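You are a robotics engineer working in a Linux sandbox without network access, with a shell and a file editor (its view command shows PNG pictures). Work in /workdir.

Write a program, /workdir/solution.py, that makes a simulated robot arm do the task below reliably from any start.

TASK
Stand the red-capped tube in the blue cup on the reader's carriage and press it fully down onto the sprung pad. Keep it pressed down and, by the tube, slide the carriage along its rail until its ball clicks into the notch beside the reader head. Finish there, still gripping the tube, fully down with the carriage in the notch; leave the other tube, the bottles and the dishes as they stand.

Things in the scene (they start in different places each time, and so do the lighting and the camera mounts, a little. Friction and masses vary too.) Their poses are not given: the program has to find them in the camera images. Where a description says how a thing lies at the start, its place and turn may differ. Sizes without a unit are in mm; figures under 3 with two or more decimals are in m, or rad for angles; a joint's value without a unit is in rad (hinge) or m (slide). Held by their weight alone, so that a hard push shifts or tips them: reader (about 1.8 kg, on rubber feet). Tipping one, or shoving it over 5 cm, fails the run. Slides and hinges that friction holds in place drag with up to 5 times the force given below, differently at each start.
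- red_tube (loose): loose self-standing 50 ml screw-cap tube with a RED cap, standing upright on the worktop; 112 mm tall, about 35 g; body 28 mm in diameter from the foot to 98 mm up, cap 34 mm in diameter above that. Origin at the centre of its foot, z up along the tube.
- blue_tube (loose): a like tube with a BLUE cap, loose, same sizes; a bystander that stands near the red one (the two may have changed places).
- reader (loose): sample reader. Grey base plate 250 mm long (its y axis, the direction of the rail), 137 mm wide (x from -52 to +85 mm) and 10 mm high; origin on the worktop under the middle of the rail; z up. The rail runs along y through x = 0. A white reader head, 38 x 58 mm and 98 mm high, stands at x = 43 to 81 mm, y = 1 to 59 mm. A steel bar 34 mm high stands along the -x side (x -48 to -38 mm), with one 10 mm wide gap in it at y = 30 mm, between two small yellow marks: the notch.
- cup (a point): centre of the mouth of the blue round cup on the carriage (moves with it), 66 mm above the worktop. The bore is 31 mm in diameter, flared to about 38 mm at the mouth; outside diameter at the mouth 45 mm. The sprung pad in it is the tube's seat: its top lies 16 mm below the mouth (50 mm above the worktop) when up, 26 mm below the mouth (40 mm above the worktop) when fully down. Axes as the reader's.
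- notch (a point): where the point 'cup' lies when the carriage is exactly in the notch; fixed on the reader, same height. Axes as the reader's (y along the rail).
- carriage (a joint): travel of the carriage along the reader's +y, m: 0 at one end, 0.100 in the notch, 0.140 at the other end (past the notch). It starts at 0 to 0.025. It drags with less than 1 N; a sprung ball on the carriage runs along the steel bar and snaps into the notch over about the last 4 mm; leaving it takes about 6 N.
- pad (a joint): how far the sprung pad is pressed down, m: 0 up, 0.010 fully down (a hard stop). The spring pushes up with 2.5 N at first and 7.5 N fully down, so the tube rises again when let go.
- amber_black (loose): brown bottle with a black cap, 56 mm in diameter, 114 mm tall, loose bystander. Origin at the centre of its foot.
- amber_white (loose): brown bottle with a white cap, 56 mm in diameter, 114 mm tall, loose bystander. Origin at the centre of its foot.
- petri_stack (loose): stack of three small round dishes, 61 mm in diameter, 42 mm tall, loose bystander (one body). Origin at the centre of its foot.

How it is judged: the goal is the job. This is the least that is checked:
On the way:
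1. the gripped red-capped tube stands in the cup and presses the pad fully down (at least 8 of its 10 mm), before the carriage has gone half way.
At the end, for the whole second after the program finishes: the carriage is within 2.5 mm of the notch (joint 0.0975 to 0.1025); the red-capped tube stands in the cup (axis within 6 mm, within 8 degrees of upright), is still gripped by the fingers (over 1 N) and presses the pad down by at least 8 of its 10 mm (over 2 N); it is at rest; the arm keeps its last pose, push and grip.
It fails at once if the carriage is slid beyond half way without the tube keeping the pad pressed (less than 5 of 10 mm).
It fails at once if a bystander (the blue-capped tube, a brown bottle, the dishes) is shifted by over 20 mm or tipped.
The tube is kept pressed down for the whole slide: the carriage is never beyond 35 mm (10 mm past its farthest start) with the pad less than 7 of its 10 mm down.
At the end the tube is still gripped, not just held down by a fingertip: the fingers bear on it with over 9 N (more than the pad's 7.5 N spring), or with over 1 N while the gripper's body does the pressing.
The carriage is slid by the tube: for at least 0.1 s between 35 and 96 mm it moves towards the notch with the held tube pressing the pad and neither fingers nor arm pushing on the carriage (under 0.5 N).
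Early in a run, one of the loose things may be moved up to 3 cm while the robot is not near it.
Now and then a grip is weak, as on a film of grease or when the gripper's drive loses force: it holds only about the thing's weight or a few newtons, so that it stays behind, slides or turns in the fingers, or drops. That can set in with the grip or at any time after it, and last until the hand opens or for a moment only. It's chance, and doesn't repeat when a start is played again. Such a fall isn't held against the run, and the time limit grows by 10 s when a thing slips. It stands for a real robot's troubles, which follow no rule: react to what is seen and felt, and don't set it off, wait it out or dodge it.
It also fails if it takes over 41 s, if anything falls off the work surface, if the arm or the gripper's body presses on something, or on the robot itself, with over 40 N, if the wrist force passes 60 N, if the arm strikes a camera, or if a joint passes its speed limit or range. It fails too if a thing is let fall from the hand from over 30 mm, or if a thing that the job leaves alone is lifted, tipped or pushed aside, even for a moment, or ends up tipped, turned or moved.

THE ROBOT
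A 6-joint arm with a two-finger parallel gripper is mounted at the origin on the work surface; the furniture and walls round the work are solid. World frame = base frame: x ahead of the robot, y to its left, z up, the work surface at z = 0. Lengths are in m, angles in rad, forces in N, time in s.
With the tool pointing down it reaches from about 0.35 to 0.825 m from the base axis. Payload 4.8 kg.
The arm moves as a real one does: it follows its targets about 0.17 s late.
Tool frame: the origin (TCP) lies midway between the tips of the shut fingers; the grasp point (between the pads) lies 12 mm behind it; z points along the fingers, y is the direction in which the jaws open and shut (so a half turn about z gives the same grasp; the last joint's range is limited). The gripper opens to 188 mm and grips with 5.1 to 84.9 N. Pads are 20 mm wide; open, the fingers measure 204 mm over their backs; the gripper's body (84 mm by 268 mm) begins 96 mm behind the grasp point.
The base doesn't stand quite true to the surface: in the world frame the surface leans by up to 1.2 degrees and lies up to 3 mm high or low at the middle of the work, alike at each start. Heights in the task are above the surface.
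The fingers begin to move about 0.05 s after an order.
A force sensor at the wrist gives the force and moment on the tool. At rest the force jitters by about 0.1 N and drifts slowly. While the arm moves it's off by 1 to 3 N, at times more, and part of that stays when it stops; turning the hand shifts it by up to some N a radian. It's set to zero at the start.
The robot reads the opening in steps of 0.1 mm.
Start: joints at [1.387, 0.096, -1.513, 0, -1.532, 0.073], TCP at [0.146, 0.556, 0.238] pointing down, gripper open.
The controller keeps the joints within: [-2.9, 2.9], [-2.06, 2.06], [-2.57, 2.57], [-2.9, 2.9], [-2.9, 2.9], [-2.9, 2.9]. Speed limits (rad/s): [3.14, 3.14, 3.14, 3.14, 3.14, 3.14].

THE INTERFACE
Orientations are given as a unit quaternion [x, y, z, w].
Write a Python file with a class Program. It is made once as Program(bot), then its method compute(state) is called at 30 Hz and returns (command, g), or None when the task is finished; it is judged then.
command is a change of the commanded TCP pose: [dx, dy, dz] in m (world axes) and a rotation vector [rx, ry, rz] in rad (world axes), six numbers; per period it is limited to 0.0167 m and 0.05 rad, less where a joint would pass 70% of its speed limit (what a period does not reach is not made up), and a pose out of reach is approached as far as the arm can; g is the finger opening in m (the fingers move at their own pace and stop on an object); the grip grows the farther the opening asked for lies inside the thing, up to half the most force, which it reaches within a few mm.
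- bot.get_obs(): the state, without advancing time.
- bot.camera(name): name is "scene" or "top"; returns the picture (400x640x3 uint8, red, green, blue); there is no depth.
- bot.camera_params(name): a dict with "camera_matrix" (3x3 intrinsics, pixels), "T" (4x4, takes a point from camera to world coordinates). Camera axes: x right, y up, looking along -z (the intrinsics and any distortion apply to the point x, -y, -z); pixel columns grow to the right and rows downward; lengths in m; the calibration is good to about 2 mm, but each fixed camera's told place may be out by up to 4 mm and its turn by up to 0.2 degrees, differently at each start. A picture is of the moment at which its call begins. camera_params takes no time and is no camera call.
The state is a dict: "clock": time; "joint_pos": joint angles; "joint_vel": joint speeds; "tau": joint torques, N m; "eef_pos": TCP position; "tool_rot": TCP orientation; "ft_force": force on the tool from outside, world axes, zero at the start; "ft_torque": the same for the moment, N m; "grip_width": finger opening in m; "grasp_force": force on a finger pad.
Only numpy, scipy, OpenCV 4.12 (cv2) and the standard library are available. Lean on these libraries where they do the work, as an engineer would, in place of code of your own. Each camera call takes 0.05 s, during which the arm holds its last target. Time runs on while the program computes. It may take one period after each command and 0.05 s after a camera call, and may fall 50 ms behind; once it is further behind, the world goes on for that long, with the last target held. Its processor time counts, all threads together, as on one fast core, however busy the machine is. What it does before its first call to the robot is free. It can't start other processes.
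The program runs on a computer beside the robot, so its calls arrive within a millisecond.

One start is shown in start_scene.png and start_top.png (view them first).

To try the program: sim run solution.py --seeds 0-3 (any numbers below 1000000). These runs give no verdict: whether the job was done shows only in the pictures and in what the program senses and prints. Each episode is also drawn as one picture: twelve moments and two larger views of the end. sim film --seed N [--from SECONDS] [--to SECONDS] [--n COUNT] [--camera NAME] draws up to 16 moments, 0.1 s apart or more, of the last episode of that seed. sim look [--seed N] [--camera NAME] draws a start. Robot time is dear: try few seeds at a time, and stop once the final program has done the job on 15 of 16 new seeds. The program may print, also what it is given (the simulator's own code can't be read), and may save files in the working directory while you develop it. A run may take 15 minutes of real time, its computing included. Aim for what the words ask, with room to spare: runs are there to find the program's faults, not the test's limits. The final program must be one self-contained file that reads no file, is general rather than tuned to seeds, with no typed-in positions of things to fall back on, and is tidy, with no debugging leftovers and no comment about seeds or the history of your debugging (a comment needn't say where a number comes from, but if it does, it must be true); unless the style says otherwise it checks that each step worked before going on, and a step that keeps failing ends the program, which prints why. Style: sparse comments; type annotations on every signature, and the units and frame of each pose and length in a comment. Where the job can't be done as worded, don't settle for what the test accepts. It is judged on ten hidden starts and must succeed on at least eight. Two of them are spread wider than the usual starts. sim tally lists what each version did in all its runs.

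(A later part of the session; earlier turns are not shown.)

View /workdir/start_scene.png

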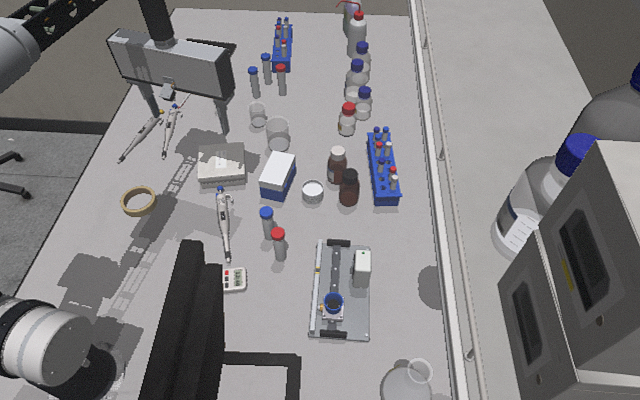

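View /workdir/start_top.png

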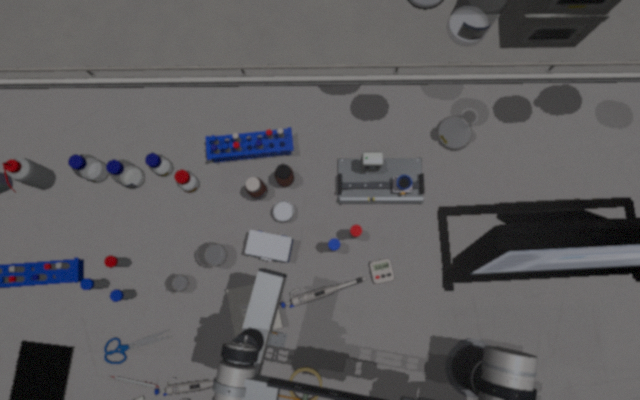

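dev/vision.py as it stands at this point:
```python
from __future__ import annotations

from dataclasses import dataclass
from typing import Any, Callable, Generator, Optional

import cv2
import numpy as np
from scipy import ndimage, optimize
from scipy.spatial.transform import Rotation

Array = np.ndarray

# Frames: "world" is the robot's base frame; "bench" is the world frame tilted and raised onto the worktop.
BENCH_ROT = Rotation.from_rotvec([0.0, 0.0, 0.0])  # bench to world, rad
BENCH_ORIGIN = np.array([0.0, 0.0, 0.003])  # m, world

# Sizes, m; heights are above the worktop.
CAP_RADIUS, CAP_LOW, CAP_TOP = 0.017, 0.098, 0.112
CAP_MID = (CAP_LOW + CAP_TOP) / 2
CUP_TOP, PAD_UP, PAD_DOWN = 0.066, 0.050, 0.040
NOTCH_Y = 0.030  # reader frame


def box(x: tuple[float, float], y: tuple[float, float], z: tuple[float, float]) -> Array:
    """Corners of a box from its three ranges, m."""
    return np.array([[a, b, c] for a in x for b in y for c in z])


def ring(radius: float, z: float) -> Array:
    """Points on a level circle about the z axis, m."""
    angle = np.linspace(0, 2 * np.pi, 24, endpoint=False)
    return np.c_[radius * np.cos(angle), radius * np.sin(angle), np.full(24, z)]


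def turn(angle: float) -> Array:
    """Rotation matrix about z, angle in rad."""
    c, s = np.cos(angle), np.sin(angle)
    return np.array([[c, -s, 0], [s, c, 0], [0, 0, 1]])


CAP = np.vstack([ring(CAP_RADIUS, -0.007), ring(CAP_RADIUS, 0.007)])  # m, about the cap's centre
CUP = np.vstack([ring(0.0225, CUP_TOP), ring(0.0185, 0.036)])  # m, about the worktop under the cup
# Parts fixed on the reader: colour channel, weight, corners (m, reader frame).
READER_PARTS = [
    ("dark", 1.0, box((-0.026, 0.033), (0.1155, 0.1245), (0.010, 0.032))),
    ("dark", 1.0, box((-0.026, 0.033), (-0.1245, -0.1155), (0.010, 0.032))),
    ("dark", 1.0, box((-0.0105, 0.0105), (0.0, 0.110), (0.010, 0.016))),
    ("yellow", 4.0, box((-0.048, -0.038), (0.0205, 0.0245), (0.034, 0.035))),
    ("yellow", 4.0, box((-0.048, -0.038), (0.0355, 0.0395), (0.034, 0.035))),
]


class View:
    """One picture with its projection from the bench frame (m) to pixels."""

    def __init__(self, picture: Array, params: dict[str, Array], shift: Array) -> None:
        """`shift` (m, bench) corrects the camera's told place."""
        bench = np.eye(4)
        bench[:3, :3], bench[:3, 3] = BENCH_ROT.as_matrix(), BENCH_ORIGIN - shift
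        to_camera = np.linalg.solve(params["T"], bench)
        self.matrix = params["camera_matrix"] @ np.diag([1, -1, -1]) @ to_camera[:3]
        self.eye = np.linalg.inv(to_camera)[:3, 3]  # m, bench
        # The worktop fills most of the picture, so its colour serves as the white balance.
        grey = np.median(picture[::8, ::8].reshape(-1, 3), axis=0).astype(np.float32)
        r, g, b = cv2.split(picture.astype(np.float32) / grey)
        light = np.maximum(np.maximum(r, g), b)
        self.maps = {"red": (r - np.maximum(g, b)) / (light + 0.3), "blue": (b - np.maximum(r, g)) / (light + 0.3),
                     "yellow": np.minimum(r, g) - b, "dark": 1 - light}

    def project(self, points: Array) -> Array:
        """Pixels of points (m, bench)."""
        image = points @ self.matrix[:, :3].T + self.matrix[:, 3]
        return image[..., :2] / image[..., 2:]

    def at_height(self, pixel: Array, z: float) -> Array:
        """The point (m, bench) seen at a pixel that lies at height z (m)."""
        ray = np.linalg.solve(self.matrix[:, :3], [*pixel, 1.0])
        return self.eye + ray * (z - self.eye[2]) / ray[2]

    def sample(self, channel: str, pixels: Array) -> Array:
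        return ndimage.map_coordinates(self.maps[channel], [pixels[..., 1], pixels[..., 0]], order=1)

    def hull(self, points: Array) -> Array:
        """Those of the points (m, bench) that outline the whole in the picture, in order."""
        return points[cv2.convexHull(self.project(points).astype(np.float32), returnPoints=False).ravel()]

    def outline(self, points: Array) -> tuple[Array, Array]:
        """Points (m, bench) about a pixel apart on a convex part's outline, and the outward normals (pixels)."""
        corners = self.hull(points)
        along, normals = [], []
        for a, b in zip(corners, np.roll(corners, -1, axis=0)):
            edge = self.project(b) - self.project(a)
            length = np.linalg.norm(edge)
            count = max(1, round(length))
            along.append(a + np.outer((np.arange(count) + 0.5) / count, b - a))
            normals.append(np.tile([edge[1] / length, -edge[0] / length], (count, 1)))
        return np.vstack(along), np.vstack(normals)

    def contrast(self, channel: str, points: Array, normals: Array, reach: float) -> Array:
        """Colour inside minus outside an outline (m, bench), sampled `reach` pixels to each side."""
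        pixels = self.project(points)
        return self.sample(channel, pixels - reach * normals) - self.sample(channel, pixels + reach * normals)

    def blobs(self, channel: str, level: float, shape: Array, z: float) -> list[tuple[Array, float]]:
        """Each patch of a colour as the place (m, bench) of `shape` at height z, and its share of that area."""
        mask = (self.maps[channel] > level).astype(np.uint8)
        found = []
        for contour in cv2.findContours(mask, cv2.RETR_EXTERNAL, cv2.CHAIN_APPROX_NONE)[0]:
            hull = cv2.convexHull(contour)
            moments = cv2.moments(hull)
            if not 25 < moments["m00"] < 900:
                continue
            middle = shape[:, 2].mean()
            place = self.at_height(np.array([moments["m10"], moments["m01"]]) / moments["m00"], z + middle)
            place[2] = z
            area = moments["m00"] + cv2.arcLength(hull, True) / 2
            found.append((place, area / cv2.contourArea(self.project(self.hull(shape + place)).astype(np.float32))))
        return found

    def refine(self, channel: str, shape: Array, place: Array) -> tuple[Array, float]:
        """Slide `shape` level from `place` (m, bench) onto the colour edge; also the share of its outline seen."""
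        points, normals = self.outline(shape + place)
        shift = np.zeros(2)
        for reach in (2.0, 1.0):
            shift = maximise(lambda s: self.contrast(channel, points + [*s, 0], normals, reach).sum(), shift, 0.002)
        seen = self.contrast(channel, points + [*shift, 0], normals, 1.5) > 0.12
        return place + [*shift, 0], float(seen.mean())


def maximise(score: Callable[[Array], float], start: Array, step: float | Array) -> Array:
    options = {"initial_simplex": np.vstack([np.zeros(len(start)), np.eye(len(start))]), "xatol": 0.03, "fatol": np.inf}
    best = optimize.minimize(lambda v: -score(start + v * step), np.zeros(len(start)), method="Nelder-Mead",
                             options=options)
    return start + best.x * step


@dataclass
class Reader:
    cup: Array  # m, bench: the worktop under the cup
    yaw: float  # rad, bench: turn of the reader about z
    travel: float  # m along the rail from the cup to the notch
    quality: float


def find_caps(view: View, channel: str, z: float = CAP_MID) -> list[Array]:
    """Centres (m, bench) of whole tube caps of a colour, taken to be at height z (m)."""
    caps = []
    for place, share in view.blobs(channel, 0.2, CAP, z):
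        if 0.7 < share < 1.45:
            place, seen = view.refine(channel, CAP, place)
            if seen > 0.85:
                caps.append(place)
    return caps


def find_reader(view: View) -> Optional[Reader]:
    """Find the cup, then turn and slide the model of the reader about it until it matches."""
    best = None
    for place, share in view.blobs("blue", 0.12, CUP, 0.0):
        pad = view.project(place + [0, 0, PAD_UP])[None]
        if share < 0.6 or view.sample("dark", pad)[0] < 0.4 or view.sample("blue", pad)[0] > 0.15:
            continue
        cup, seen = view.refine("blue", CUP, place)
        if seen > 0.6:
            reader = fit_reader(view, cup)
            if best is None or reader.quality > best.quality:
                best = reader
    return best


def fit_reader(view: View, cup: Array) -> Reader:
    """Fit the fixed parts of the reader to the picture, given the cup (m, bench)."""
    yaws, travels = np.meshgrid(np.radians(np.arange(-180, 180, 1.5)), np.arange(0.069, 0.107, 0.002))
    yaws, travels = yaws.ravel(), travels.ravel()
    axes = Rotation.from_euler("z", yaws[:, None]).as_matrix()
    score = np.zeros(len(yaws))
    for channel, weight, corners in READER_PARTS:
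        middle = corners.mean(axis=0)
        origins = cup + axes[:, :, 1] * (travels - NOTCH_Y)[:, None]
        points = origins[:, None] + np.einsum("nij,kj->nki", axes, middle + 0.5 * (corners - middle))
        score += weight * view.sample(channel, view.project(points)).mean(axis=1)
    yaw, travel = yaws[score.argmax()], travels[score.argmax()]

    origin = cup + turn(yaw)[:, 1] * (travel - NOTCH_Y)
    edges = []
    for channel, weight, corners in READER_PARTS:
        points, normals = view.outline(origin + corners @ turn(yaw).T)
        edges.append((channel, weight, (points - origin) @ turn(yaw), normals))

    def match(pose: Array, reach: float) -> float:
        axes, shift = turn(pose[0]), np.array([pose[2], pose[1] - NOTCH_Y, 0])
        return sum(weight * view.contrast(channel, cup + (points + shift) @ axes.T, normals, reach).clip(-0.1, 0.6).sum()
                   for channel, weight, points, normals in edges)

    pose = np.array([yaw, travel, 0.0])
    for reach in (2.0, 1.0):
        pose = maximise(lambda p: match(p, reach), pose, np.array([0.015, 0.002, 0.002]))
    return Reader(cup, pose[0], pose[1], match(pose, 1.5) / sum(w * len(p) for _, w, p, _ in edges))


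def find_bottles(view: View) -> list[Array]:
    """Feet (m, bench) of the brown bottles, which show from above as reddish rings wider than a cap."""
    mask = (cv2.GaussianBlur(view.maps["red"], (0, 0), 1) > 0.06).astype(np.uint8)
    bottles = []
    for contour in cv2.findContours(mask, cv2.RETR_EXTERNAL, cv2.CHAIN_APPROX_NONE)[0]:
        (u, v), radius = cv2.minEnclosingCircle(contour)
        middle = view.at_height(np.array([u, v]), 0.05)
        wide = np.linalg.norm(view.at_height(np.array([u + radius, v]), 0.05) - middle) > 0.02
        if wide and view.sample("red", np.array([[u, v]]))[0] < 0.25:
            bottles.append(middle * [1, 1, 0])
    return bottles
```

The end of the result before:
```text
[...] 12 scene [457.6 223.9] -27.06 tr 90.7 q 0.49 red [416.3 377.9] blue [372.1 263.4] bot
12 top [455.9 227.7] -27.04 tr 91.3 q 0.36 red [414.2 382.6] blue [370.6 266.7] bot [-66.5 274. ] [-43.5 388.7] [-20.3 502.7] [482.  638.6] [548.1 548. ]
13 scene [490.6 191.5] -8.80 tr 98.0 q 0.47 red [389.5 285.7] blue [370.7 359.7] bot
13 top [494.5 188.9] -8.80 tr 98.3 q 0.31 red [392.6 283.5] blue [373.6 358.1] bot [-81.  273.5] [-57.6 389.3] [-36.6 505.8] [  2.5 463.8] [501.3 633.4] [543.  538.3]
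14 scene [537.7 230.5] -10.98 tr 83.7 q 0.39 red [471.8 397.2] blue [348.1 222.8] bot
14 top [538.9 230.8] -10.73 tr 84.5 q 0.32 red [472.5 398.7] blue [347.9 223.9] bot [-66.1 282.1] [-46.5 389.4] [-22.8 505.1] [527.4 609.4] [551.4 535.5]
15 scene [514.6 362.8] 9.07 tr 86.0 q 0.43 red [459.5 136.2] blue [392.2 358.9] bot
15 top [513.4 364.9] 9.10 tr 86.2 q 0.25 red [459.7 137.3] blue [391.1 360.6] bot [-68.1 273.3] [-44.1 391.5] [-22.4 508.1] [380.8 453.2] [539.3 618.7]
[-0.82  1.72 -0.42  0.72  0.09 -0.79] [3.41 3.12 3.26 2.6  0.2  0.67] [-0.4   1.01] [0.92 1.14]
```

```bash
cd /workdir; cat > dev/motion.py <<'E'


class Failure(Exception):
    """A step kept failing."""


class Dropped(Exception):
    """The tube is no longer between the fingers."""


def pose_at(place: Array, z: float, heading: float) -> Array:
    """Pose with the tool upright over `place` (m, bench) and the TCP at height z (m); heading in rad."""
    return np.array([place[0], place[1], z, heading, 0.0, 0.0])


def rotation_of(pose: Array) -> Rotation:
    return Rotation.from_rotvec([pose[4], pose[5], 0]) * Rotation.from_euler("xz", [np.pi, pose[3]])


def monitor_gap(poses: Array) -> Array:
    """Level distance (m) from the gripper's body to the monitor, for each pose."""
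    x, y = np.moveaxis(MONITOR - poses[..., None, :2], -1, 0)
    c, s = np.cos(poses[..., None, 3]), np.sin(poses[..., None, 3])
    across, along = np.abs(c * x + s * y) - BODY_HALF[0], np.abs(c * y - s * x) - BODY_HALF[1]
    return (np.hypot(across.clip(0), along.clip(0)) + np.maximum(across, along).clip(None, 0)).min(axis=-1)


def gap_to(points: Array, things: Array) -> Array:
    """Level distance (m) from each point (m, bench) to the nearest of the things (rows of x, y, radius; m, bench)."""
    return (np.linalg.norm(points[..., None, :2] - things[:, :2], axis=-1) - things[:, 2]).min(axis=-1)


def pick_heading(place: Array, wanted: float, things: Optional[Array] = None) -> float:
    """The heading (rad) nearest to `wanted` at which the hand has room at `place` (m, bench).

    With `things` (see gap_to), the open fingers must clear those too."""
    bearing = np.arctan2(place[1], place[0])
    headings = np.r_[wanted, wanted + np.radians(np.arange(-180, 180, 3))]
    headings = headings[np.abs(headings - bearing - 0.1) < WRIST_RANGE]
    poses = np.array([pose_at(place, 0, heading) for heading in headings])
    cost = np.abs(headings - wanted) + 300 * (0.015 - monitor_gap(poses)).clip(0)
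    if things is not None:
        corners = np.array([[x, y, 0] for x in (-0.011, 0, 0.011) for y in (-FINGER_REACH, FINGER_REACH)])
        fingers = np.array([place + corners @ turn(heading).T for heading in headings])
        cost += 150 * (0.018 - gap_to(fingers, things).min(axis=1)).clip(0)
    return float(headings[cost.argmin()])


def plan_route(start: Array, goal: Array, things: Optional[Array] = None) -> list[Array]:
    """Poses to pass from start to goal, with one detour if the monitor or, for a held tube, a thing is in the way."""
    steps = np.arange(-0.18, 0.19, 0.03)
    offsets = np.array([[x, y, 0, h * (goal[3] - start[3]), 0, 0] for x in steps for y in steps for h in (-0.5, 0, 0.5)])
    offsets = np.vstack([np.zeros(6), offsets])
    vias = (start + goal) / 2 + offsets
    share = np.linspace(0, 1, 12)[:, None]
    paths = np.concatenate([start + share * (vias[:, None] - start), goal + share * (vias[:, None] - goal)], axis=1)
    cost = np.linalg.norm(vias[:, :2] - start[:2], axis=1) + np.linalg.norm(vias[:, :2] - goal[:2], axis=1)
    cost[1:] += 0.05
    cost += 30 * (0.025 - monitor_gap(paths)).clip(0).max(axis=1) + 30 * (paths[..., 0] - SHELF_LIMIT).clip(0).max(axis=1)
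    if things is not None:
        cost += 30 * (CAP_RADIUS + 0.025 - gap_to(paths, things)).clip(0).max(axis=1)
    best = cost.argmin()
    return [vias[best], goal] if best else [goal]


class Arm:
    """Motions as generators that yield one command per period."""

    def __init__(self, state: dict[str, Any]) -> None:
        self.goal = np.zeros(6)  # pose at which the unloaded arm would come to rest
        self.bias = np.zeros(3)  # N, bench
        self.opening = OPEN  # m
        self.holding = False
        self.sense(state)
        self.goal = self.pose.copy()

    def sense(self, state: dict[str, Any]) -> None:
        self.state = state
        to_bench = BENCH_ROT.inv()
        rotation = to_bench * Rotation.from_quat(state["tool_rot"])
        self.axis = rotation.apply([0, 0, 1])  # along the fingers, bench
        tilt = Rotation.align_vectors([self.axis], [[0, 0, -1]])[0]
        side = (tilt.inv() * rotation).apply([1, 0, 0])
        heading = self.goal[3] + (np.arctan2(side[1], side[0]) - self.goal[3] + np.pi) % (2 * np.pi) - np.pi
        self.pose = np.r_[to_bench.apply(state["eef_pos"] - BENCH_ORIGIN), heading, tilt.as_rotvec()[:2]]
        self.force = to_bench.apply(state["ft_force"]) - self.bias  # N, bench

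    @property
    def foot(self) -> Array:
        """Where the foot of a properly gripped tube is (m, bench)."""
        return self.pose[:3] + GRIP_HEIGHT * self.axis

    def step(self, goal: Array) -> Steps:
        spin = (rotation_of(goal) * rotation_of(self.goal).inv()).as_rotvec()
        command = BENCH_ROT.apply([goal[:3] - self.goal[:3], spin]).ravel()
        self.goal = goal.copy()
        yield command
        if self.holding and self.state["grip_width"] < 0.022:
            raise Dropped

    def wait(self, seconds: float) -> Steps:
        for _ in range(round(seconds / PERIOD)):
            yield from self.step(self.goal)

    def rest(self) -> Steps:
        yield from self.wait(0.2)
        for _ in range(20):
            if np.abs(self.state["joint_vel"]).max() < 0.015:
                break
            yield from self.step(self.goal)

    def tare(self) -> Steps:
        total = np.zeros(3)
        for _ in range(3):
            yield from self.step(self.goal)
            total += self.force
        self.bias += total / 3
        self.force -= total / 3

    def move(self, target: Array, speed: float = 0.35, limit: float = np.inf) -> Check:
        """Go to a pose at up to `speed` (m/s); stop and return False at an upward force over `limit` (N)."""
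        start, change = self.goal, target - self.goal
        cruise = max(np.linalg.norm(change[:3]) / speed, np.linalg.norm(change[3:]) / 1.35)  # s
        ramp = min(0.35, 0.1 + cruise)  # s
        rates = np.convolve(np.ones(int(cruise / PERIOD) + 1), np.hanning(round(ramp / PERIOD) + 2)[1:-1])
        for share in np.cumsum(rates) / rates.sum():
            yield from self.step(start + share * change)
            if self.force[2] > limit:
                return False
        return True

    def place(self, target: Array, speed: float = 0.35) -> Steps:
        """Go to a pose in free space and take out what the arm's sag leaves."""
        yield from self.move(target, speed)
        yield from self.rest()
        self.goal = self.pose.copy()
        yield from self.move(target, 0.05)
        yield from self.rest()

    def rise(self, z: float, speed: float = 0.2) -> Steps:
        """Bring the TCP straight to height z (m)."""
        yield from self.move(np.r_[self.goal[:2], z, self.goal[3:]], speed)

    def lower(self, z: float, speed: float, limit: float) -> Check:
        """Bring the TCP down to height z (m) at `speed` (m/s); False if it meets over `limit` (N) on the way."""
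        if not (yield from self.move(np.r_[self.goal[:2], z, self.goal[3:]], speed, limit)):
            return False
        yield from self.rest()
        return self.force[2] < limit

    def close(self) -> Check:
        """Shut the fingers; True if they hold the cap squarely and firmly."""
        self.opening = SHUT
        yield from self.wait(0.5)
        self.holding = 0.031 < self.state["grip_width"] < 0.037 and self.state["grasp_force"] > 20
        return self.holding

    def release(self) -> Steps:
        self.holding, self.opening = False, OPEN
        yield from self.wait(0.3)

    def push(self, velocity: Array) -> Steps:
        """One period of pressing the held tube down and upright, its foot driven at `velocity` (m/s, bench)."""
        sink = np.clip(PRESS_GAIN * (PRESS_FORCE - self.force[2]), -0.01, 0.01)  # m/s
        # The wrist gives under side loads; it is righted about the foot, which leaves the push as it is.
        righting = -UPRIGHT_GAIN * self.pose[4:]  # rad/s
        swing = np.cross([*righting, 0], [0, 0, GRIP_HEIGHT])  # m/s
        yield from self.step(self.goal + PERIOD * np.r_[velocity + swing - [0, 0, sink], 0, righting])


class Program:
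    def __init__(self, bot: Any) -> None:
        self.bot = bot
        self.arm = Arm(bot.get_obs())
        self.shifts = {"scene": np.zeros(3), "top": np.zeros(3)}  # m, bench: corrections of the cameras' places
        self.steps = self.run()

    def compute(self, state: dict[str, Any]) -> Optional[tuple[Array, float]]:
        self.arm.sense(state)
        try:
            return next(self.steps), self.arm.opening
        except StopIteration:
            return None
        except Failure as reason:
            print(f"Stopped: {reason}.")
            return None

    def note(self, text: str) -> None:
        print(f"{self.arm.state['clock']:.1f} s: {text}")

    def run(self) -> Steps:
        self.survey()
        for _ in range(4):
            try:
                if (yield from self.pick()) and (yield from self.insert()):
                    yield from self.seat_and_slide()
                    return
            except Dropped:
                self.note("the tube left the fingers")
                yield from self.arm.release()
                yield from self.arm.rise(CARRY_HEIGHT)
        raise Failure("could not bring the tube into the cup")

    def look(self, camera: str) -> View:
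        return View(self.bot.camera(camera), self.bot.camera_params(camera), self.shifts[camera])

    def survey(self) -> None:
        """Find everything with both cameras, and correct each camera's place to their mean."""
        for _ in range(3):
            views = {camera: self.look(camera) for camera in self.shifts}
            readers = [find_reader(view) for view in views.values()]
            if None in readers or np.linalg.norm(readers[0].cup - readers[1].cup) > 0.02:
                continue
            cup = (readers[0].cup + readers[1].cup) / 2
            caps = [nearest(find_caps(view, "red"), cup, 0.4) for view in views.values()]
            if any(cap is None for cap in caps) or np.linalg.norm(caps[0] - caps[1]) > 0.02:
                continue
            self.cap = (caps[0] + caps[1]) / 2  # m, bench
            self.shifts = {camera: self.cap - cap for camera, cap in zip(views, caps)}
            self.eye = views["scene"].eye  # m, bench
            self.reader = readers[0]
            self.reader.cup += self.shifts["scene"]
            self.bottles = find_bottles(views["top"])  # m, bench
            self.blue = nearest(find_caps(views["top"], "blue"), self.cap, 0.4)  # m, bench
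            return
        raise Failure("the cameras do not both show the reader and the red-capped tube")

    def update(self, view: View) -> None:
        """Follow the blue-capped tube and the reader, should they have been moved."""
        if self.blue is not None:
            blue = nearest(find_caps(view, "blue"), self.blue, 0.045)
            self.blue = self.blue if blue is None else blue
        reader = find_reader(view, self.reader.cup)
        if reader is not None:
            if np.linalg.norm(reader.cup - self.reader.cup) > 0.002 and reader.quality > 0.15:
                self.reader = reader
            self.reader.cup = reader.cup

    def tall_things(self) -> Array:
        """What a finger or the carried tube could strike: rows of x, y, radius (m, bench)."""
        things = [[*self.reader.locate([0.062, y, 0])[:2], 0.027] for y in (0.02, 0.04)]
        things += [[*bottle[:2], 0.033] for bottle in self.bottles]
        if self.blue is not None:
            things.append([*self.blue[:2], CAP_RADIUS])
        return np.array(things)

    def viewing_pose(self, place: Array, z: float) -> Array:
        """Pose over `place` (m, bench) at height z (m) in which the scene camera sees between the fingers."""
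        towards = self.eye - place
        return pose_at(place, z, pick_heading(place, np.arctan2(towards[1], towards[0])))

    def travel_to(self, goal: Array) -> Steps:
        *vias, goal = plan_route(self.arm.goal, goal, self.tall_things() if self.arm.holding else None)
        for via in vias:
            yield from self.arm.move(via)
        yield from self.arm.place(goal)

    def sight_tube(self) -> Steps:
        """Hover just over the cap until a fresh picture confirms where it is."""
        for _ in range(4):
            yield from self.travel_to(self.viewing_pose(self.cap, HOVER_HEIGHT))
            view = self.look("scene")
            self.update(view)
            cap = nearest(find_caps(view, "red", seen_share=0.55), self.cap, 0.06)
            if cap is not None:
                moved, self.cap = np.linalg.norm(cap - self.cap), cap
                if moved < 0.006:
                    return
        raise Failure("the red cap is not to be seen under the hand")

    def pick(self) -> Check:
        """Grip the standing tube by its cap, prove the grip against the worktop and lift it."""
        arm = self.arm
        yield from self.sight_tube()
        heading = pick_heading(self.cap, arm.goal[3], self.tall_things())
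        yield from arm.place(pose_at(self.cap, HOVER_HEIGHT, heading))
        yield from arm.tare()
        if not (yield from arm.lower(GRIP_HEIGHT, 0.07, 4.0)):
            self.note("a finger met something on the way down")
        elif (yield from self.grip_standing()):
            yield from arm.rise(CARRY_HEIGHT)
            return True
        yield from arm.release()
        yield from arm.rise(HOVER_HEIGHT)
        return False

    def grip_standing(self) -> Check:
        """Close on the cap and check that the grip bears a push like the pad's without sliding."""
        arm = self.arm
        if not (yield from arm.close()):
            self.note("no firm grip on the cap")
            return False
        height = arm.pose[2]  # m
        while arm.force[2] < 6 and arm.goal[2] > height - 0.007:
            yield from arm.step(arm.goal - [0, 0, 0.012 * PERIOD, 0, 0, 0])
        yield from arm.wait(0.2)
        if arm.force[2] < 6 or arm.pose[2] < height - 0.003:
            self.note("the tube slides in the fingers")
            return False
        return True

    def insert(self) -> Check:
        """Line the held tube up with the cup in one picture and lower it into the bore; else set it back."""
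        arm = self.arm
        for _ in range(2):
            yield from self.travel_to(self.viewing_pose(self.reader.cup + 0.035 * self.reader.rail, CARRY_HEIGHT))
            view = self.look("scene")
            self.update(view)
            expected = arm.foot - CAP_MID * arm.axis  # m, bench
            cap = nearest(find_caps(view, "red", expected[2], 0.5), expected, 0.03)
            offset = np.zeros(3) if cap is None else cap - expected  # m, bench
            yield from arm.place(pose_at(self.reader.cup - offset, CARRY_HEIGHT, arm.goal[3]), 0.15)
            yield from arm.tare()
            if (yield from arm.lower(ENTRY_HEIGHT, 0.035, 4.0)):
                return True
            self.note("the tube did not enter the cup")
            yield from arm.rise(CARRY_HEIGHT + 0.01)
        return False

    def seat_and_slide(self) -> Steps:
        arm, reader = self.arm, self.reader
        notch = arm.foot + reader.travel * reader.rail  # m, bench
        # With the jaws along the rail, the carriage's drag cannot pivot the tube between the pads.
        yield from arm.move(np.r_[arm.goal[:3], pick_heading(reader.cup, reader.yaw), 0, 0])
        yield from arm.rest()
        for _ in range(4):
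            yield from arm.tare()
            if (yield from self.press()) and (yield from self.slide(notch)):
                return
            yield from self.regrip()
        raise Failure("could not keep the pad pressed")

    def press(self) -> Check:
        arm = self.arm
        yield from arm.move(np.r_[arm.goal[:2], PAD_DOWN + GRIP_HEIGHT - 0.002, arm.goal[3:]], 0.025, PRESS_FORCE)
        for _ in range(60):
            yield from arm.push(np.zeros(3))
            if arm.force[2] > PRESS_FORCE - 2 or arm.foot[2] < PAD_DOWN - 0.005:
                break
        return arm.force[2] > PRESS_FORCE - 3 and abs(arm.foot[2] - PAD_DOWN) < 0.005
E
python3 - <<'E'
s=open('/workdir/dev/vision.py').read()
s=s.replace('''Array = np.ndarray
''','''Array = np.ndarray
Steps = Generator[Array, None, None]
Check = Generator[Array, None, bool]
''')
s=s.replace('''NOTCH_Y = 0.030  # reader frame
''','''NOTCH_Y = 0.030  # reader frame

# A pose is [x, y, z] of the TCP (m, bench), the heading of the tool's x axis about z (rad), and the tool's
# tilt from pointing down (rotation vector about bench x and y, rad).
PERIOD = 1 / 30  # s
OPEN, SHUT = 0.060, 0.012  # finger openings, m
FINGER_REACH = OPEN / 2 + 0.012  # m from the tool's axis to the back of an open finger
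BODY_HALF = (0.042, 0.134)  # half sizes of the gripper's body, m, tool x and y
WRIST_RANGE = 2.7  # rad
GRIP_HEIGHT = 0.086  # m from the tube's foot up to the TCP
# TCP heights, m, bench; at all of them the gripper's body passes under the shelf.
HOVER_HEIGHT = CAP_TOP + 0.022
CARRY_HEIGHT = CUP_TOP + 0.012 + GRIP_HEIGHT
ENTRY_HEIGHT = PAD_UP + 0.004 + GRIP_HEIGHT
PRESS_FORCE = 15.0  # N
PRESS_GAIN = 0.0006  # m/s per N
UPRIGHT_GAIN = 2.0  # 1/s

# Fixed furniture to keep clear of, m, bench: the near corner of the monitor, and the TCP's limit in x at the shelf.
MONITOR = np.vstack([np.linspace([0.265, 0.085], [0.335, 0.085], 5), np.linspace([0.36, 0.066], [0.36, -0.054], 7)])
SHELF_LIMIT = 0.60
''')
s=s.replace('''    quality: float
''','''    quality: float

    @property
    def rail(self) -> Array:
        """Unit vector (bench) along the rail towards the notch."""
        return turn(self.yaw)[:, 1]

    def locate(self, points: Array) -> Array:
        """Points of the reader's frame (m) in the bench frame (m)."""
        return self.cup + (np.asarray(points) + [0, self.travel - NOTCH_Y, 0]) @ turn(self.yaw).T


def nearest(points: list[Array], place: Array, within: float) -> Optional[Array]:
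    """The point (m, bench) nearest to `place` in plan, if it is `within` (m) of it."""
    near = [point for point in points if np.linalg.norm((point - place)[:2]) < within]
    return min(near, key=lambda point: np.linalg.norm((point - place)[:2]), default=None)
''')
s=s.replace('z: float = CAP_MID) -> list[Array]:','z: float = CAP_MID, seen_share: float = 0.85) -> list[Array]:')
s=s.replace("if 0.7 < share < 1.45:","if 0.8 * seen_share < share < 1.5:").replace("if seen > 0.85:","if seen > seen_share:")
s=s.replace("def find_reader(view: View) ->","def find_reader(view: View, near: Optional[Array] = None) ->")
s=s.replace('''        pad = view.project(place''','''        if near is not None and np.linalg.norm(place - near) > 0.05:
            continue
        pad = view.project(place''')
open('/workdir/dev/vision.py','w').write(s)
E
cat > dev/wrap.py <<'E'


import pickle, os, uuid
np.set_printoptions(precision=4, suppress=True, linewidth=160)
Base = Program
class Spy:
    def __init__(s, bot, pics): s.bot, s.pics = bot, pics
    def get_obs(s): return s.bot.get_obs()
    def camera_params(s, n): return s.bot.camera_params(n)
    def camera(s, n):
        im = s.bot.camera(n); s.pics.append((n, im, s.bot.camera_params(n), s.bot.get_obs())); return im
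class Logged(Base):
    def __init__(self, bot):
        self.pics = []; self.info = {}; self.id = uuid.uuid4().hex[:5]; self.f = open(f'/workdir/logs/{self.id}.pkl', 'wb')
        print('log', self.id); self.last = None
        super().__init__(Spy(bot, self.pics))
    def compute(self, s):
        out = super().compute(s); a = self.arm
        g, names = self.steps, []
        while g is not None: names.append(g.__name__); g = g.gi_yieldfrom
        tag = '/'.join(names[1:-1])
        pickle.dump(('s', dict(t=s['clock'], pose=a.pose, goal=a.goal, f=a.force.copy(), foot=a.foot, w=s['grip_width'], gf=s['grasp_force'], tq=s['ft_torque'], q=s['joint_pos'], tag=tag, eef=s['eef_pos'],
            reader=None if not hasattr(self,'reader') else (self.reader.cup.copy(), self.reader.yaw, self.reader.travel, self.reader.quality), cap=getattr(self,'cap',None), shifts=self.shifts)), self.f)
        while self.pics: pickle.dump(('p', self.pics.pop(0)), self.f)
        self.f.flush()
        return out
Program = Logged
E
cat > dev/t1.py <<'E'
class Program(Logged):
    def slide(self, notch):
        arm=self.arm; rail=self.reader.rail
        s=lambda:(arm.foot-notch)@rail
        print('pressed',arm.foot,arm.force)
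        for goal,v in ((-.012,.04),(.008,.015),(-.008,-.015),(0.0,.015)):
            while (goal-s())*v>0 and arm.state['clock']<38 and abs(arm.force@rail)<20: yield from arm.push(rail*v)
        for _ in range(20): yield from arm.push(rail*0)
        return True
E
cat dev/vision.py dev/motion.py dev/wrap.py dev/t1.py > dev/exp.py; sim run dev/exp.py --seeds 0-1
```

```text
seed 0: ran (23.91 s, 0.28 s of it while the program computed)
  peaks (forces smoothed over 0.04 s; joint_speed as a share of its limit): {'wrist_N': 20.9, 'joint_speed': 0.44}
  printed:
    log 00bce
    pressed [0.5278 0.1906 0.0415] [-2.0252  0.6201 13.171 ]
seed 1: ran (24.61 s, 0.28 s of it while the program computed)
  peaks (forces smoothed over 0.04 s; joint_speed as a share of its limit): {'wrist_N': 20.64, 'joint_speed': 0.42}
  printed:
    log 7d4ca
    pressed [0.4514 0.3007 0.0406] [-1.8205 -0.5764 13.2107]
seed 0 drawn, picture: /workdir/pics/film_20_0.png
seed 1 drawn, picture: /workdir/pics/film_20_1.png
2 run
```

```bash
cd /workdir; cat > dev/lg.py <<'E'
import pickle,numpy as np,cv2,sys
np.set_printoptions(precision=1,suppress=True,linewidth=170)
def read(i):
    S,P=[],[]
    with open(f'/workdir/logs/{i}.pkl','rb') as f:
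        while True:
            try: k,v=pickle.load(f)
            except Exception: break
            (S if k=='s' else P).append(v)
    return S,P
def phases(S):
    last=None
    for s in S:
        t=s['tag'].replace('/rest','').replace('/wait','').replace('/move','')
        if t!=last: print('%.2f'%s['t'],t,s['pose'][:3]*1e3,np.degrees(s['pose'][3:]),'f',s['f'],'w %.1f gf %.0f'%(s['w']*1e3,s['gf']))
        last=t
def plot(series,w=800,h=230):
    im=np.full((h,w,3),255,np.uint8); xs=np.concatenate([s[1] for s in series]); ys=np.concatenate([s[2] for s in series])
    x0,x1,y0,y1=xs.min(),xs.max(),ys.min(),ys.max()+1e-6
    X=lambda x:40+(x-x0)/(x1-x0)*(w-50); Y=lambda y:h-20-(y-y0)/(y1-y0)*(h-40)
    def ticks(a,b,n):
        st=min([k*10.**e for e in range(-2,3) for k in(1,2,5) if (b-a)/(k*10.**e)<n]); return np.arange(np.ceil(a/st)*st,b,st)
    for x in ticks(x0,x1,22): cv2.line(im,(int(X(x)),15),(int(X(x)),h-20),(225,)*3); cv2.putText(im,'%g'%round(x,2),(int(X(x))-8,h-5),0,.35,(0,0,0))
    for y in ticks(y0,y1,12): cv2.line(im,(40,int(Y(y))),(w,int(Y(y))),(225,)*3); cv2.putText(im,'%g'%round(y,2),(2,int(Y(y))+3),0,.35,(0,0,0))
    for k,(n,x,y) in enumerate(series):
        c=[(200,0,0),(0,0,220),(0,150,0),(0,0,0)][k]; cv2.polylines(im,[np.c_[X(x),Y(y)].astype(np.int32)],False,c,1,16); cv2.putText(im,n,(50+k*150,12),0,.45,c)
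    return im
def slideplot(S,w=800):
    L=[s for s in S if s['tag'].startswith('seat')]; cup,yaw,tr,q=L[0]['reader']; r=np.array([-np.sin(yaw),np.cos(yaw),0]); a=np.array([np.cos(yaw),np.sin(yaw),0])
    n=L[0]['foot']+tr*r; L=[s for s in L if s['tag'].count('/')>1 or 'push' in s['tag'] or 'press' in s['tag'] or 'slide' in s['tag']]
    G=lambda k:np.array([s[k] for s in L]); t=G('t'); f=G('f'); x=(G('foot')-n)@r*1e3
    return np.vstack([plot([('resist',t,-f@r),('across',t,f@a),('fz',t,f[:,2]),('s clip',t,x.clip(-10,15))],w),plot([('resist vs s',x[x>-25],-(f@r)[x>-25])] if (x>-25).any() else [('',t,t)],w),
      plot([('footz-40',t,G('foot')[:,2]*1e3-40),('tilt along',t,np.degrees(G('pose')[:,4:]@a[:2])),('tilt across',t,np.degrees(G('pose')[:,4:]@r[:2])),('across mm',t,(G('foot')-n)@a*1e3)],w)])
if __name__=='__main__':
    ims=[]
    for i in sys.argv[1:]:
        S,P=read(i); print('==',i); phases(S)
        try: ims.append(slideplot(S))
        except Exception as e: print(e)
    if ims: cv2.imwrite('/workdir/pics/z1.png',np.hstack(ims))
E
python3 dev/lg.py 00bce 7d4ca
```

View /workdir/pics/z1.png

View /workdir/pics/film_20_1.png

```text
== 00bce
0.00 pick/sight_tube/travel_to/place [145.6 557.5 232.4] [75.2 -0.   0.3] f [0. 0. 0.] w 188.1 gf 0
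3.23 pick/place [382.9 185.9 132.5] [-74.7  -0.1   0.2] f [ 0.3 -1.6 -0.4] w 60.0 gf 0
4.03 pick/tare [382.4 187.  132.2] [-74.5  -0.2   0.1] f [-0.1 -1.2 -0.1] w 60.0 gf 0
4.12 pick/lower [382.4 187.1 132.2] [-74.5  -0.2   0.1] f [-0.  -0.1 -0. ] w 60.0 gf 0
5.33 pick/grip_standing/close [383.3 188.   86.6] [-74.5   0.   -0. ] f [ 0.  -0.2 -0.1] w 60.0 gf 0
5.83 pick/grip_standing [383.3 188.1  86.3] [-74.4   0.   -0.1] f [ 0.  -0.1  0.4] w 31.5 gf 42
6.26 pick/rise [383.4 187.9  86.2] [-74.4  -0.   -0. ] f [-0.5  0.2 11.7] w 31.5 gf 42
6.99 insert/travel_to/place [382.5 187.9 151.4] [-74.4  -0.1   0.2] f [ 0.3 -0.3  0.7] w 31.5 gf 42
8.49 insert/place [535.8 220.5 163.8] [-93.8  -0.    0. ] f [-0.2 -0.1 -0.3] w 31.5 gf 42
9.91 insert/tare [526.3 187.5 163.9] [-93.8   0.1  -0.1] f [-0.3 -0.2 -0.4] w 31.5 gf 42
10.01 insert/lower [526.1 188.3 163.9] [-93.7   0.1  -0.1] f [-0.  -0.  -0.1] w 31.5 gf 42
11.21 seat_and_slide [525.8 189.4 140.1] [-93.6   0.2  -0.1] f [ 0.   0.2 -0.4] w 31.5 gf 42
12.91 seat_and_slide/tare [524.3 189.  137.9] [-14.    0.    0.3] f [ 0.8 -0.3 -0.6] w 31.5 gf 42
13.01 seat_and_slide/press [524.6 189.1 138.5] [-13.9   0.    0.3] f [-0.1 -0.2 -0.1] w 31.5 gf 42
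13.97 seat_and_slide/press/push [527.2 190.3 127.6] [-13.8   0.2  -0.1] f [-2.2  1.  11.3] w 31.5 gf 42
14.14 seat_and_slide/slide/push [527.6 190.3 127.5] [-13.8   0.2  -0.1] f [-2.   0.6 13.2] w 31.5 gf 42
22.61  [547.9 275.  127.2] [-13.5   0.3   0.2] f [-1.6  0.2 14. ] w 31.5 gf 42
== 7d4ca
0.00 pick/sight_tube/travel_to/place [145.6 557.5 232.3] [75.2 -0.   0.3] f [0. 0. 0.] w 188.1 gf 0
3.22 pick/place [363.2 242.8 134.1] [-71.9  -0.   -0. ] f [-0.5  1.  -0. ] w 60.0 gf 0
3.96 pick/tare [362.5 244.  133.9] [-71.7  -0.   -0. ] f [-0.7  1.2 -0.2] w 60.0 gf 0
4.06 pick/lower [362.5 244.  133.9] [-71.7  -0.   -0. ] f [ 0.1  0.1 -0. ] w 60.0 gf 0
5.26 pick/grip_standing/close [362.9 244.7  86.4] [-71.7  -0.   -0. ] f [0.  0.2 0.2] w 60.0 gf 0
5.76 pick/grip_standing [362.8 244.7  86.1] [-71.7  -0.   -0. ] f [-0.1 -0.1  1.1] w 31.8 gf 42
6.19 pick/rise [362.8 244.4  85.9] [-71.7  -0.1   0. ] f [-0.4 -0.1 12. ] w 31.8 gf 42
6.92 insert/travel_to/place [362.2 244.5 151.2] [-71.7  -0.1   0.2] f [-0.9 -0.   0.5] w 31.8 gf 42
8.22 insert/place [429.7 326.1 163.7] [-80.8   0.    0. ] f [ 0.1 -0.4  0. ] w 31.8 gf 42
9.44 insert/tare [450.9 298.9 163.5] [-80.8   0.    0. ] f [-0.1 -0.3 -0.3] w 31.8 gf 42
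9.54 insert/lower [450.8 299.1 163.5] [-80.8   0.1   0.1] f [ 0.1  0.1 -0. ] w 31.8 gf 42
10.74 seat_and_slide [449.6 300.1 140.1] [-80.7   0.1   0.1] f [ 0.3 -0.   0. ] w 31.8 gf 42
12.97 seat_and_slide/tare [449.6 297.  139.4] [37.9 -0.5  0.1] f [ 1.7 -3.   0.2] w 31.8 gf 42
13.07 seat_and_slide/press [449.6 297.7 139.3] [38.  -0.4  0.1] f [-0.   0.3  0. ] w 31.8 gf 42
14.04 seat_and_slide/press/push [450.6 300.3 127. ] [38.4 -0.  -0.1] f [-1.1 -0.7  8.5] w 31.8 gf 42
14.34 seat_and_slide/slide/push [451.2 300.7 126.6] [38.4  0.  -0.2] f [-1.8 -0.6 13.2] w 31.8 gf 42
23.31  [389.6 379.  125.7] [37.9  0.1  0.1] f [-0.4 -0.2 15.2] w 31.8 gf 42
```

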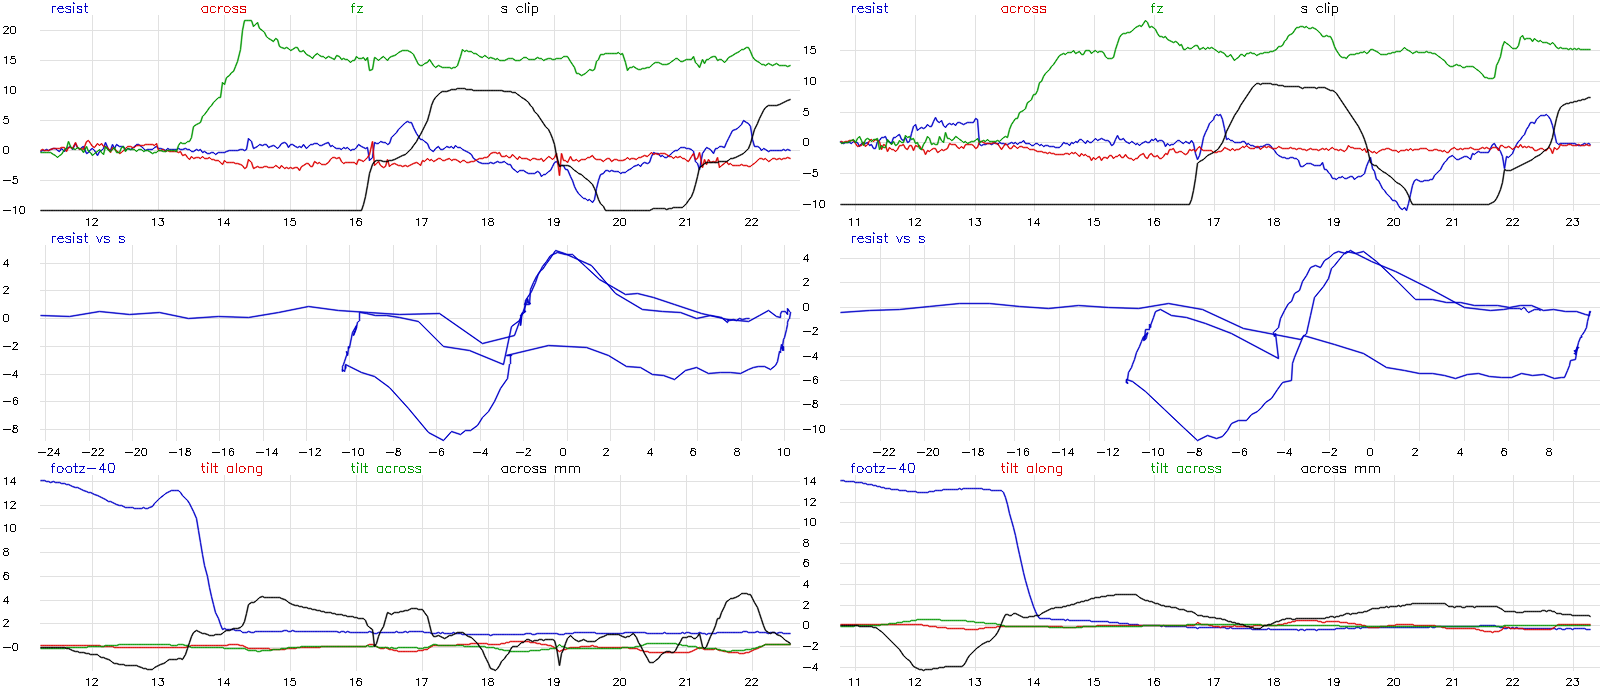

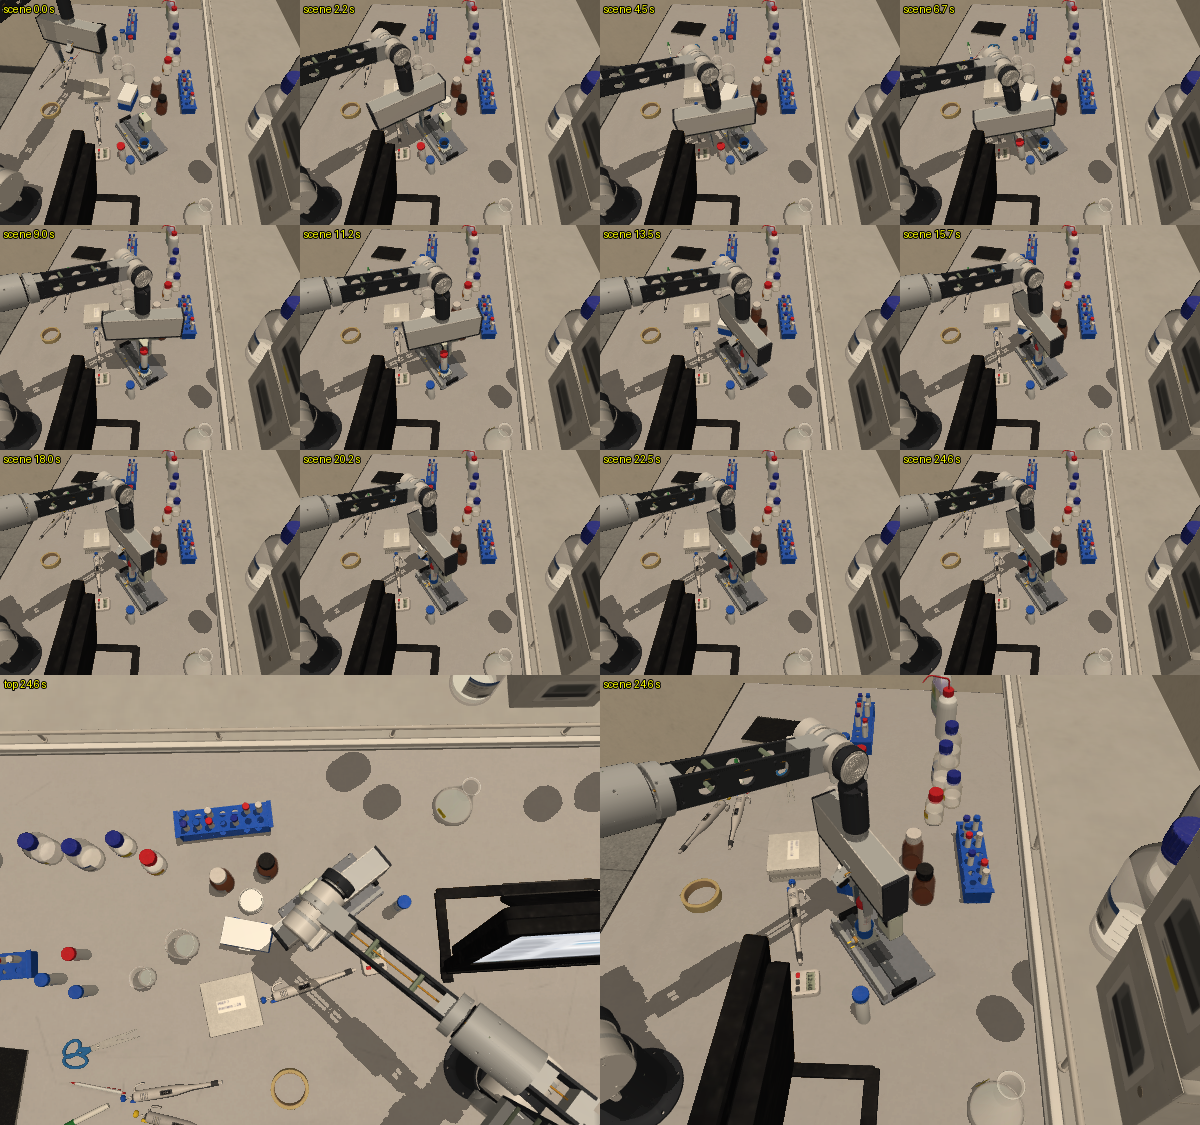

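```bash
cd /workdir; python3 - <<'E'
s=open('dev/vision.py').read()
s=s.replace("from_rotvec([0.0, 0.0, 0.0])  # bench to world, rad","from_rotvec([-0.004, -0.0098, 0.0])  # bench to world, rad; measured by touch")
s=s.replace("BENCH_ORIGIN = np.array([0.0, 0.0, 0.003])  # m, world\n","").replace("BENCH_ROT.as_matrix(), BENCH_ORIGIN - shift","BENCH_ROT.as_matrix(), -shift").replace("tilted and raised onto","tilted onto")
s=s.replace("UPRIGHT_GAIN = 2.0  # 1/s","TRACK_GAIN = 2.0  # 1/s\nCLICK_FORCE = 2.3  # N over the drag: the ball is bearing on the far side of the notch\nNOTCH_WINDOW = 0.010  # m to each side of where the cameras put the notch")
open('dev/vision.py','w').write(s)
s=open('dev/motion.py').read()
s=s.replace('state["eef_pos"] - BENCH_ORIGIN','state["eef_pos"]').replace("UPRIGHT_GAIN","TRACK_GAIN").replace("0.031 < self","0.0295 < self")
s=s[:s.index("    def seat_and_slide")]+'''    def seat_and_slide(self) -> Steps:
        arm, reader = self.arm, self.reader
        # With the jaws along the rail, the carriage's drag cannot pivot the tube between the pads.
        yield from arm.move(np.r_[arm.goal[:3], pick_heading(reader.cup, reader.yaw), 0, 0])
        yield from arm.rest()
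        self.notch = reader.cup + reader.travel * reader.rail  # m, bench
        for _ in range(4):
            self.notch += reader.across * ((arm.foot - self.notch) @ reader.across)
            yield from arm.tare()
            if (yield from self.press()) and (yield from self.slide()):
                return
            yield from self.regrip()
        raise Failure("could not keep the pad pressed")

    def drive(self, speed: float) -> Steps:
        """One period of pressing the tube down on the rail's line, moving along it at `speed` (m/s)."""
        across = self.reader.across
        yield from self.arm.push(speed * self.reader.rail + TRACK_GAIN * across * ((self.notch - self.arm.foot) @ across))

    def press(self) -> Check:
        """Press the pad down to its stop."""
        arm = self.arm
        yield from arm.move(np.r_[arm.goal[:2], PAD_DOWN + GRIP_HEIGHT, arm.goal[3:]], 0.025, PRESS_FORCE)
        firm = 0
        for _ in range(75):
            yield from self.drive(0.0)
            firm = firm + 1 if arm.force[2] > PRESS_FORCE - 3 else 0
            if firm == 6 or arm.foot[2] < PAD_DOWN - 0.004:
                break
        self.seat = arm.foot[2]  # m, bench
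        if firm < 6 or abs(self.seat - PAD_DOWN) > 0.004:
            self.note("the pad did not come to its stop")
            return False
        return True

    def pressed(self) -> bool:
        if self.arm.force[2] > 6 and self.arm.foot[2] > self.seat - 0.003:
            return True
        self.note("the tube slid up between the fingers")
        return False

    def slide(self) -> Check:
        """Slide the carriage until the ball is felt to catch, then ease off; False if the grip gives way."""
        arm, rail = self.arm, self.reader.rail
        drags = []  # N
        while (ahead := (self.notch - arm.foot) @ rail) > NOTCH_WINDOW:
            yield from self.drive(np.clip(2.0 * (ahead - NOTCH_WINDOW), 0.014, 0.05))
            drags.append(-arm.force @ rail)
            if not self.pressed():
                return False
        drag = np.median(drags[-15:])
        excess = [0.0]  # N
        while np.mean(excess[-3:]) < CLICK_FORCE:
            yield from self.drive(np.clip(0.005 * (CLICK_FORCE + 0.7 - excess[-1]), 0.004, 0.014))
            excess.append(-arm.force @ rail - drag)
            if not self.pressed():
                return False
            if (arm.foot - self.notch) @ rail > NOTCH_WINDOW:
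                raise Failure("missed the notch")
        for _ in range(30):
            yield from self.drive(np.clip(-0.003 * (-arm.force @ rail - drag + 1.0), -0.015, 0.005))
            if not self.pressed():
                return False
        return True

    def regrip(self) -> Steps:
        """Let the tube stand on the raised pad and take a fresh grip of it."""
        arm = self.arm
        over = pose_at(arm.foot, PAD_UP + GRIP_HEIGHT, arm.goal[3])
        yield from arm.move(np.r_[over[:2], arm.pose[2], over[3:]], 0.1)
        yield from arm.release()
        yield from arm.place(over, 0.1)
        if not (yield from arm.close()):
            raise Dropped
'''
s=s.replace('''            yield from self.travel_to(self.viewing_pose(self.reader.cup + 0.035 * self.reader.rail, CARRY_HEIGHT))
''','''            yield from self.travel_to(self.viewing_pose(self.reader.cup + 0.035 * self.reader.rail, CARRY_HEIGHT))
''').replace('''        *vias, goal = plan_route(self.arm.goal, goal, self.tall_things() if self.arm.holding else None)
        for via in vias:
            yield from self.arm.move(via)
        yield from self.arm.place(goal)
''','''        for pose in plan_route(self.arm.goal, goal, self.tall_things() if self.arm.holding else None):
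            yield from self.arm.move(pose)
        yield from self.arm.settle()
''').replace('''    def place(self, target: Array, speed: float = 0.35) -> Steps:
        """Go to a pose in free space and take out what the arm's sag leaves."""
        yield from self.move(target, speed)
        yield from self.rest()
        self.goal = self.pose.copy()
        yield from self.move(target, 0.05)
        yield from self.rest()
''','''    def settle(self) -> Steps:
        """Come to rest in free space and count from the measured pose, so that the next move takes out the sag."""
        yield from self.rest()
        self.goal = self.pose.copy()

    def place(self, target: Array, speed: float = 0.15) -> Steps:
        """Go to a pose in free space, and once more if it is missed."""
        for _ in range(2):
            yield from self.move(target, speed)
            yield from self.settle()
            if np.linalg.norm((self.pose - target)[:3]) < 0.0015:
                return
''')
open('dev/motion.py','w').write(s)
s=open('dev/vision.py').read()
s=s.replace('''    def locate(''','''    @property
    def across(self) -> Array:
        return turn(self.yaw)[:, 0]

    def locate(''')
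open('dev/vision.py','w').write(s)
s=open('dev/wrap.py').read()
s=s.replace("shifts=self.shifts)","shifts=self.shifts, notch=np.array(getattr(self,'notch',np.zeros(3))))")
s=s.replace("        return out","""        if out is None and hasattr(self,'notch'):
            print('end: s %.1f across %.1f footz %.1f'%((a.foot-self.notch)@self.reader.rail*1e3,(a.foot-self.reader.cup)@self.reader.across*1e3,a.foot[2]*1e3),'f',a.force.round(1),'w %.1f'%(s['grip_width']*1e3),'yaw %.0f'%np.degrees(self.reader.yaw),self.reader.cup[:2].round(3),'shift',(self.shifts['scene']*1e3).round(1))
        return out""")
open('dev/wrap.py','w').write(s)
s=open('dev/lg.py').read()
s=s.replace("n=L[0]['foot']+tr*r;","n=L[-1]['notch'];")
open('dev/lg.py','w').write(s)
E
cat dev/vision.py dev/motion.py dev/wrap.py > dev/exp.py; sim run dev/exp.py --seeds 2-9
```

```text
seed 2: ran (19.12 s, 0.29 s of it while the program computed)
  peaks (forces smoothed over 0.04 s; joint_speed as a share of its limit): {'wrist_N': 21.32, 'joint_speed': 0.43}
  printed:
    log 0853b
    end: s -2.5 across -2.6 footz 40.0 f [ 0.1  0.5 15.4] w 31.8 yaw -14 [0.535 0.232] shift [ 2.3 -1.8  0. ]
seed 3: ran (24.52 s, 0.42 s of it while the program computed)
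  peaks (forces smoothed over 0.04 s; joint_speed as a share of its limit): {'wrist_N': 19.17, 'joint_speed': 0.43}
  printed:
    log 43d3f
    5.5 s: no firm grip on the cap
    end: s 4.8 across -1.0 footz 39.8 f [ 1.4 -2.6 16.8] w 31.4 yaw 13 [0.559 0.153] shift [ 0.1 -1.1  0. ]
seed 4: ran (18.59 s, 0.23 s of it while the program computed)
  peaks (forces smoothed over 0.04 s; joint_speed as a share of its limit): {'wrist_N': 19.61, 'joint_speed': 0.42}
  printed:
    log 72e44
    end: s -0.7 across 1.0 footz 41.5 f [-0.2  0.4 15.5] w 31.9 yaw -10 [0.522 0.279] shift [-0.6  0.6  0. ]
seed 5: ran (24.32 s, 0.2 s of it while the program computed)
  peaks (forces smoothed over 0.04 s; joint_speed as a share of its limit): {'wrist_N': 18.79, 'joint_speed': 0.42}
  printed:
    log b2408
    5.9 s: no firm grip on the cap
    end: s 2.1 across -1.3 footz 39.7 f [ 1.3 -0.4 15.5] w 31.5 yaw -0 [0.531 0.252] shift [-1.6  0.1  0. ]
seed 6: ran (19.27 s, 0.31 s of it while the program computed)
  peaks (forces smoothed over 0.04 s; joint_speed as a share of its limit): {'wrist_N': 22.1, 'joint_speed': 0.43}
  printed:
    log 76c81
    end: s 3.5 across -3.7 footz 39.7 f [ 1.1 -1.2 14.9] w 31.8 yaw 1 [0.465 0.329] shift [-0.  -1.7  0. ]
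seed 7: ran (19.71 s, 0.14 s of it while the program computed)
  peaks (forces smoothed over 0.04 s; joint_speed as a share of its limit): {'wrist_N': 21.22, 'joint_speed': 0.42}
  printed:
    log a18d3
    end: s 2.7 across -2.8 footz 39.7 f [ 0.5  1.1 14.6] w 31.7 yaw -14 [0.501 0.204] shift [ 1.4 -0.4  0. ]
seed 8: ran (23.51 s, 0.28 s of it while the program computed)
  peaks (forces smoothed over 0.04 s; joint_speed as a share of its limit): {'wrist_N': 18.27, 'joint_speed': 0.43}
  printed:
    log 3cad7
    6.0 s: no firm grip on the cap
    end: s 3.3 across -1.4 footz 39.7 f [ 1.2 -2.1 16.1] w 31.7 yaw 7 [0.563 0.21 ] shift [-2.3 -0.3  0. ]
seed 9: ran (19.95 s, 0.37 s of it while the program computed)
  peaks (forces smoothed over 0.04 s; joint_speed as a share of its limit): {'wrist_N': 16.64, 'joint_speed': 0.44}
  printed:
    log 43bf1
    end: s 1.3 across -3.1 footz 39.0 f [-0.5  0.4 14.2] w 31.5 yaw 14 [0.483 0.198] shift [ 3.9 -2.   0. ]
seed 2 drawn, picture: /workdir/pics/film_28_2.png
seed 3 drawn, picture: /workdir/pics/film_28_3.png
seed 4 drawn, picture: /workdir/pics/film_28_4.png
seed 5 drawn, picture: /workdir/pics/film_28_5.png
seed 6 drawn, picture: /workdir/pics/film_28_6.png
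seed 7 drawn, picture: /workdir/pics/film_28_7.png
seed 8 drawn, picture: /workdir/pics/film_28_8.png
seed 9 drawn, picture: /workdir/pics/film_28_9.png
8 run
```

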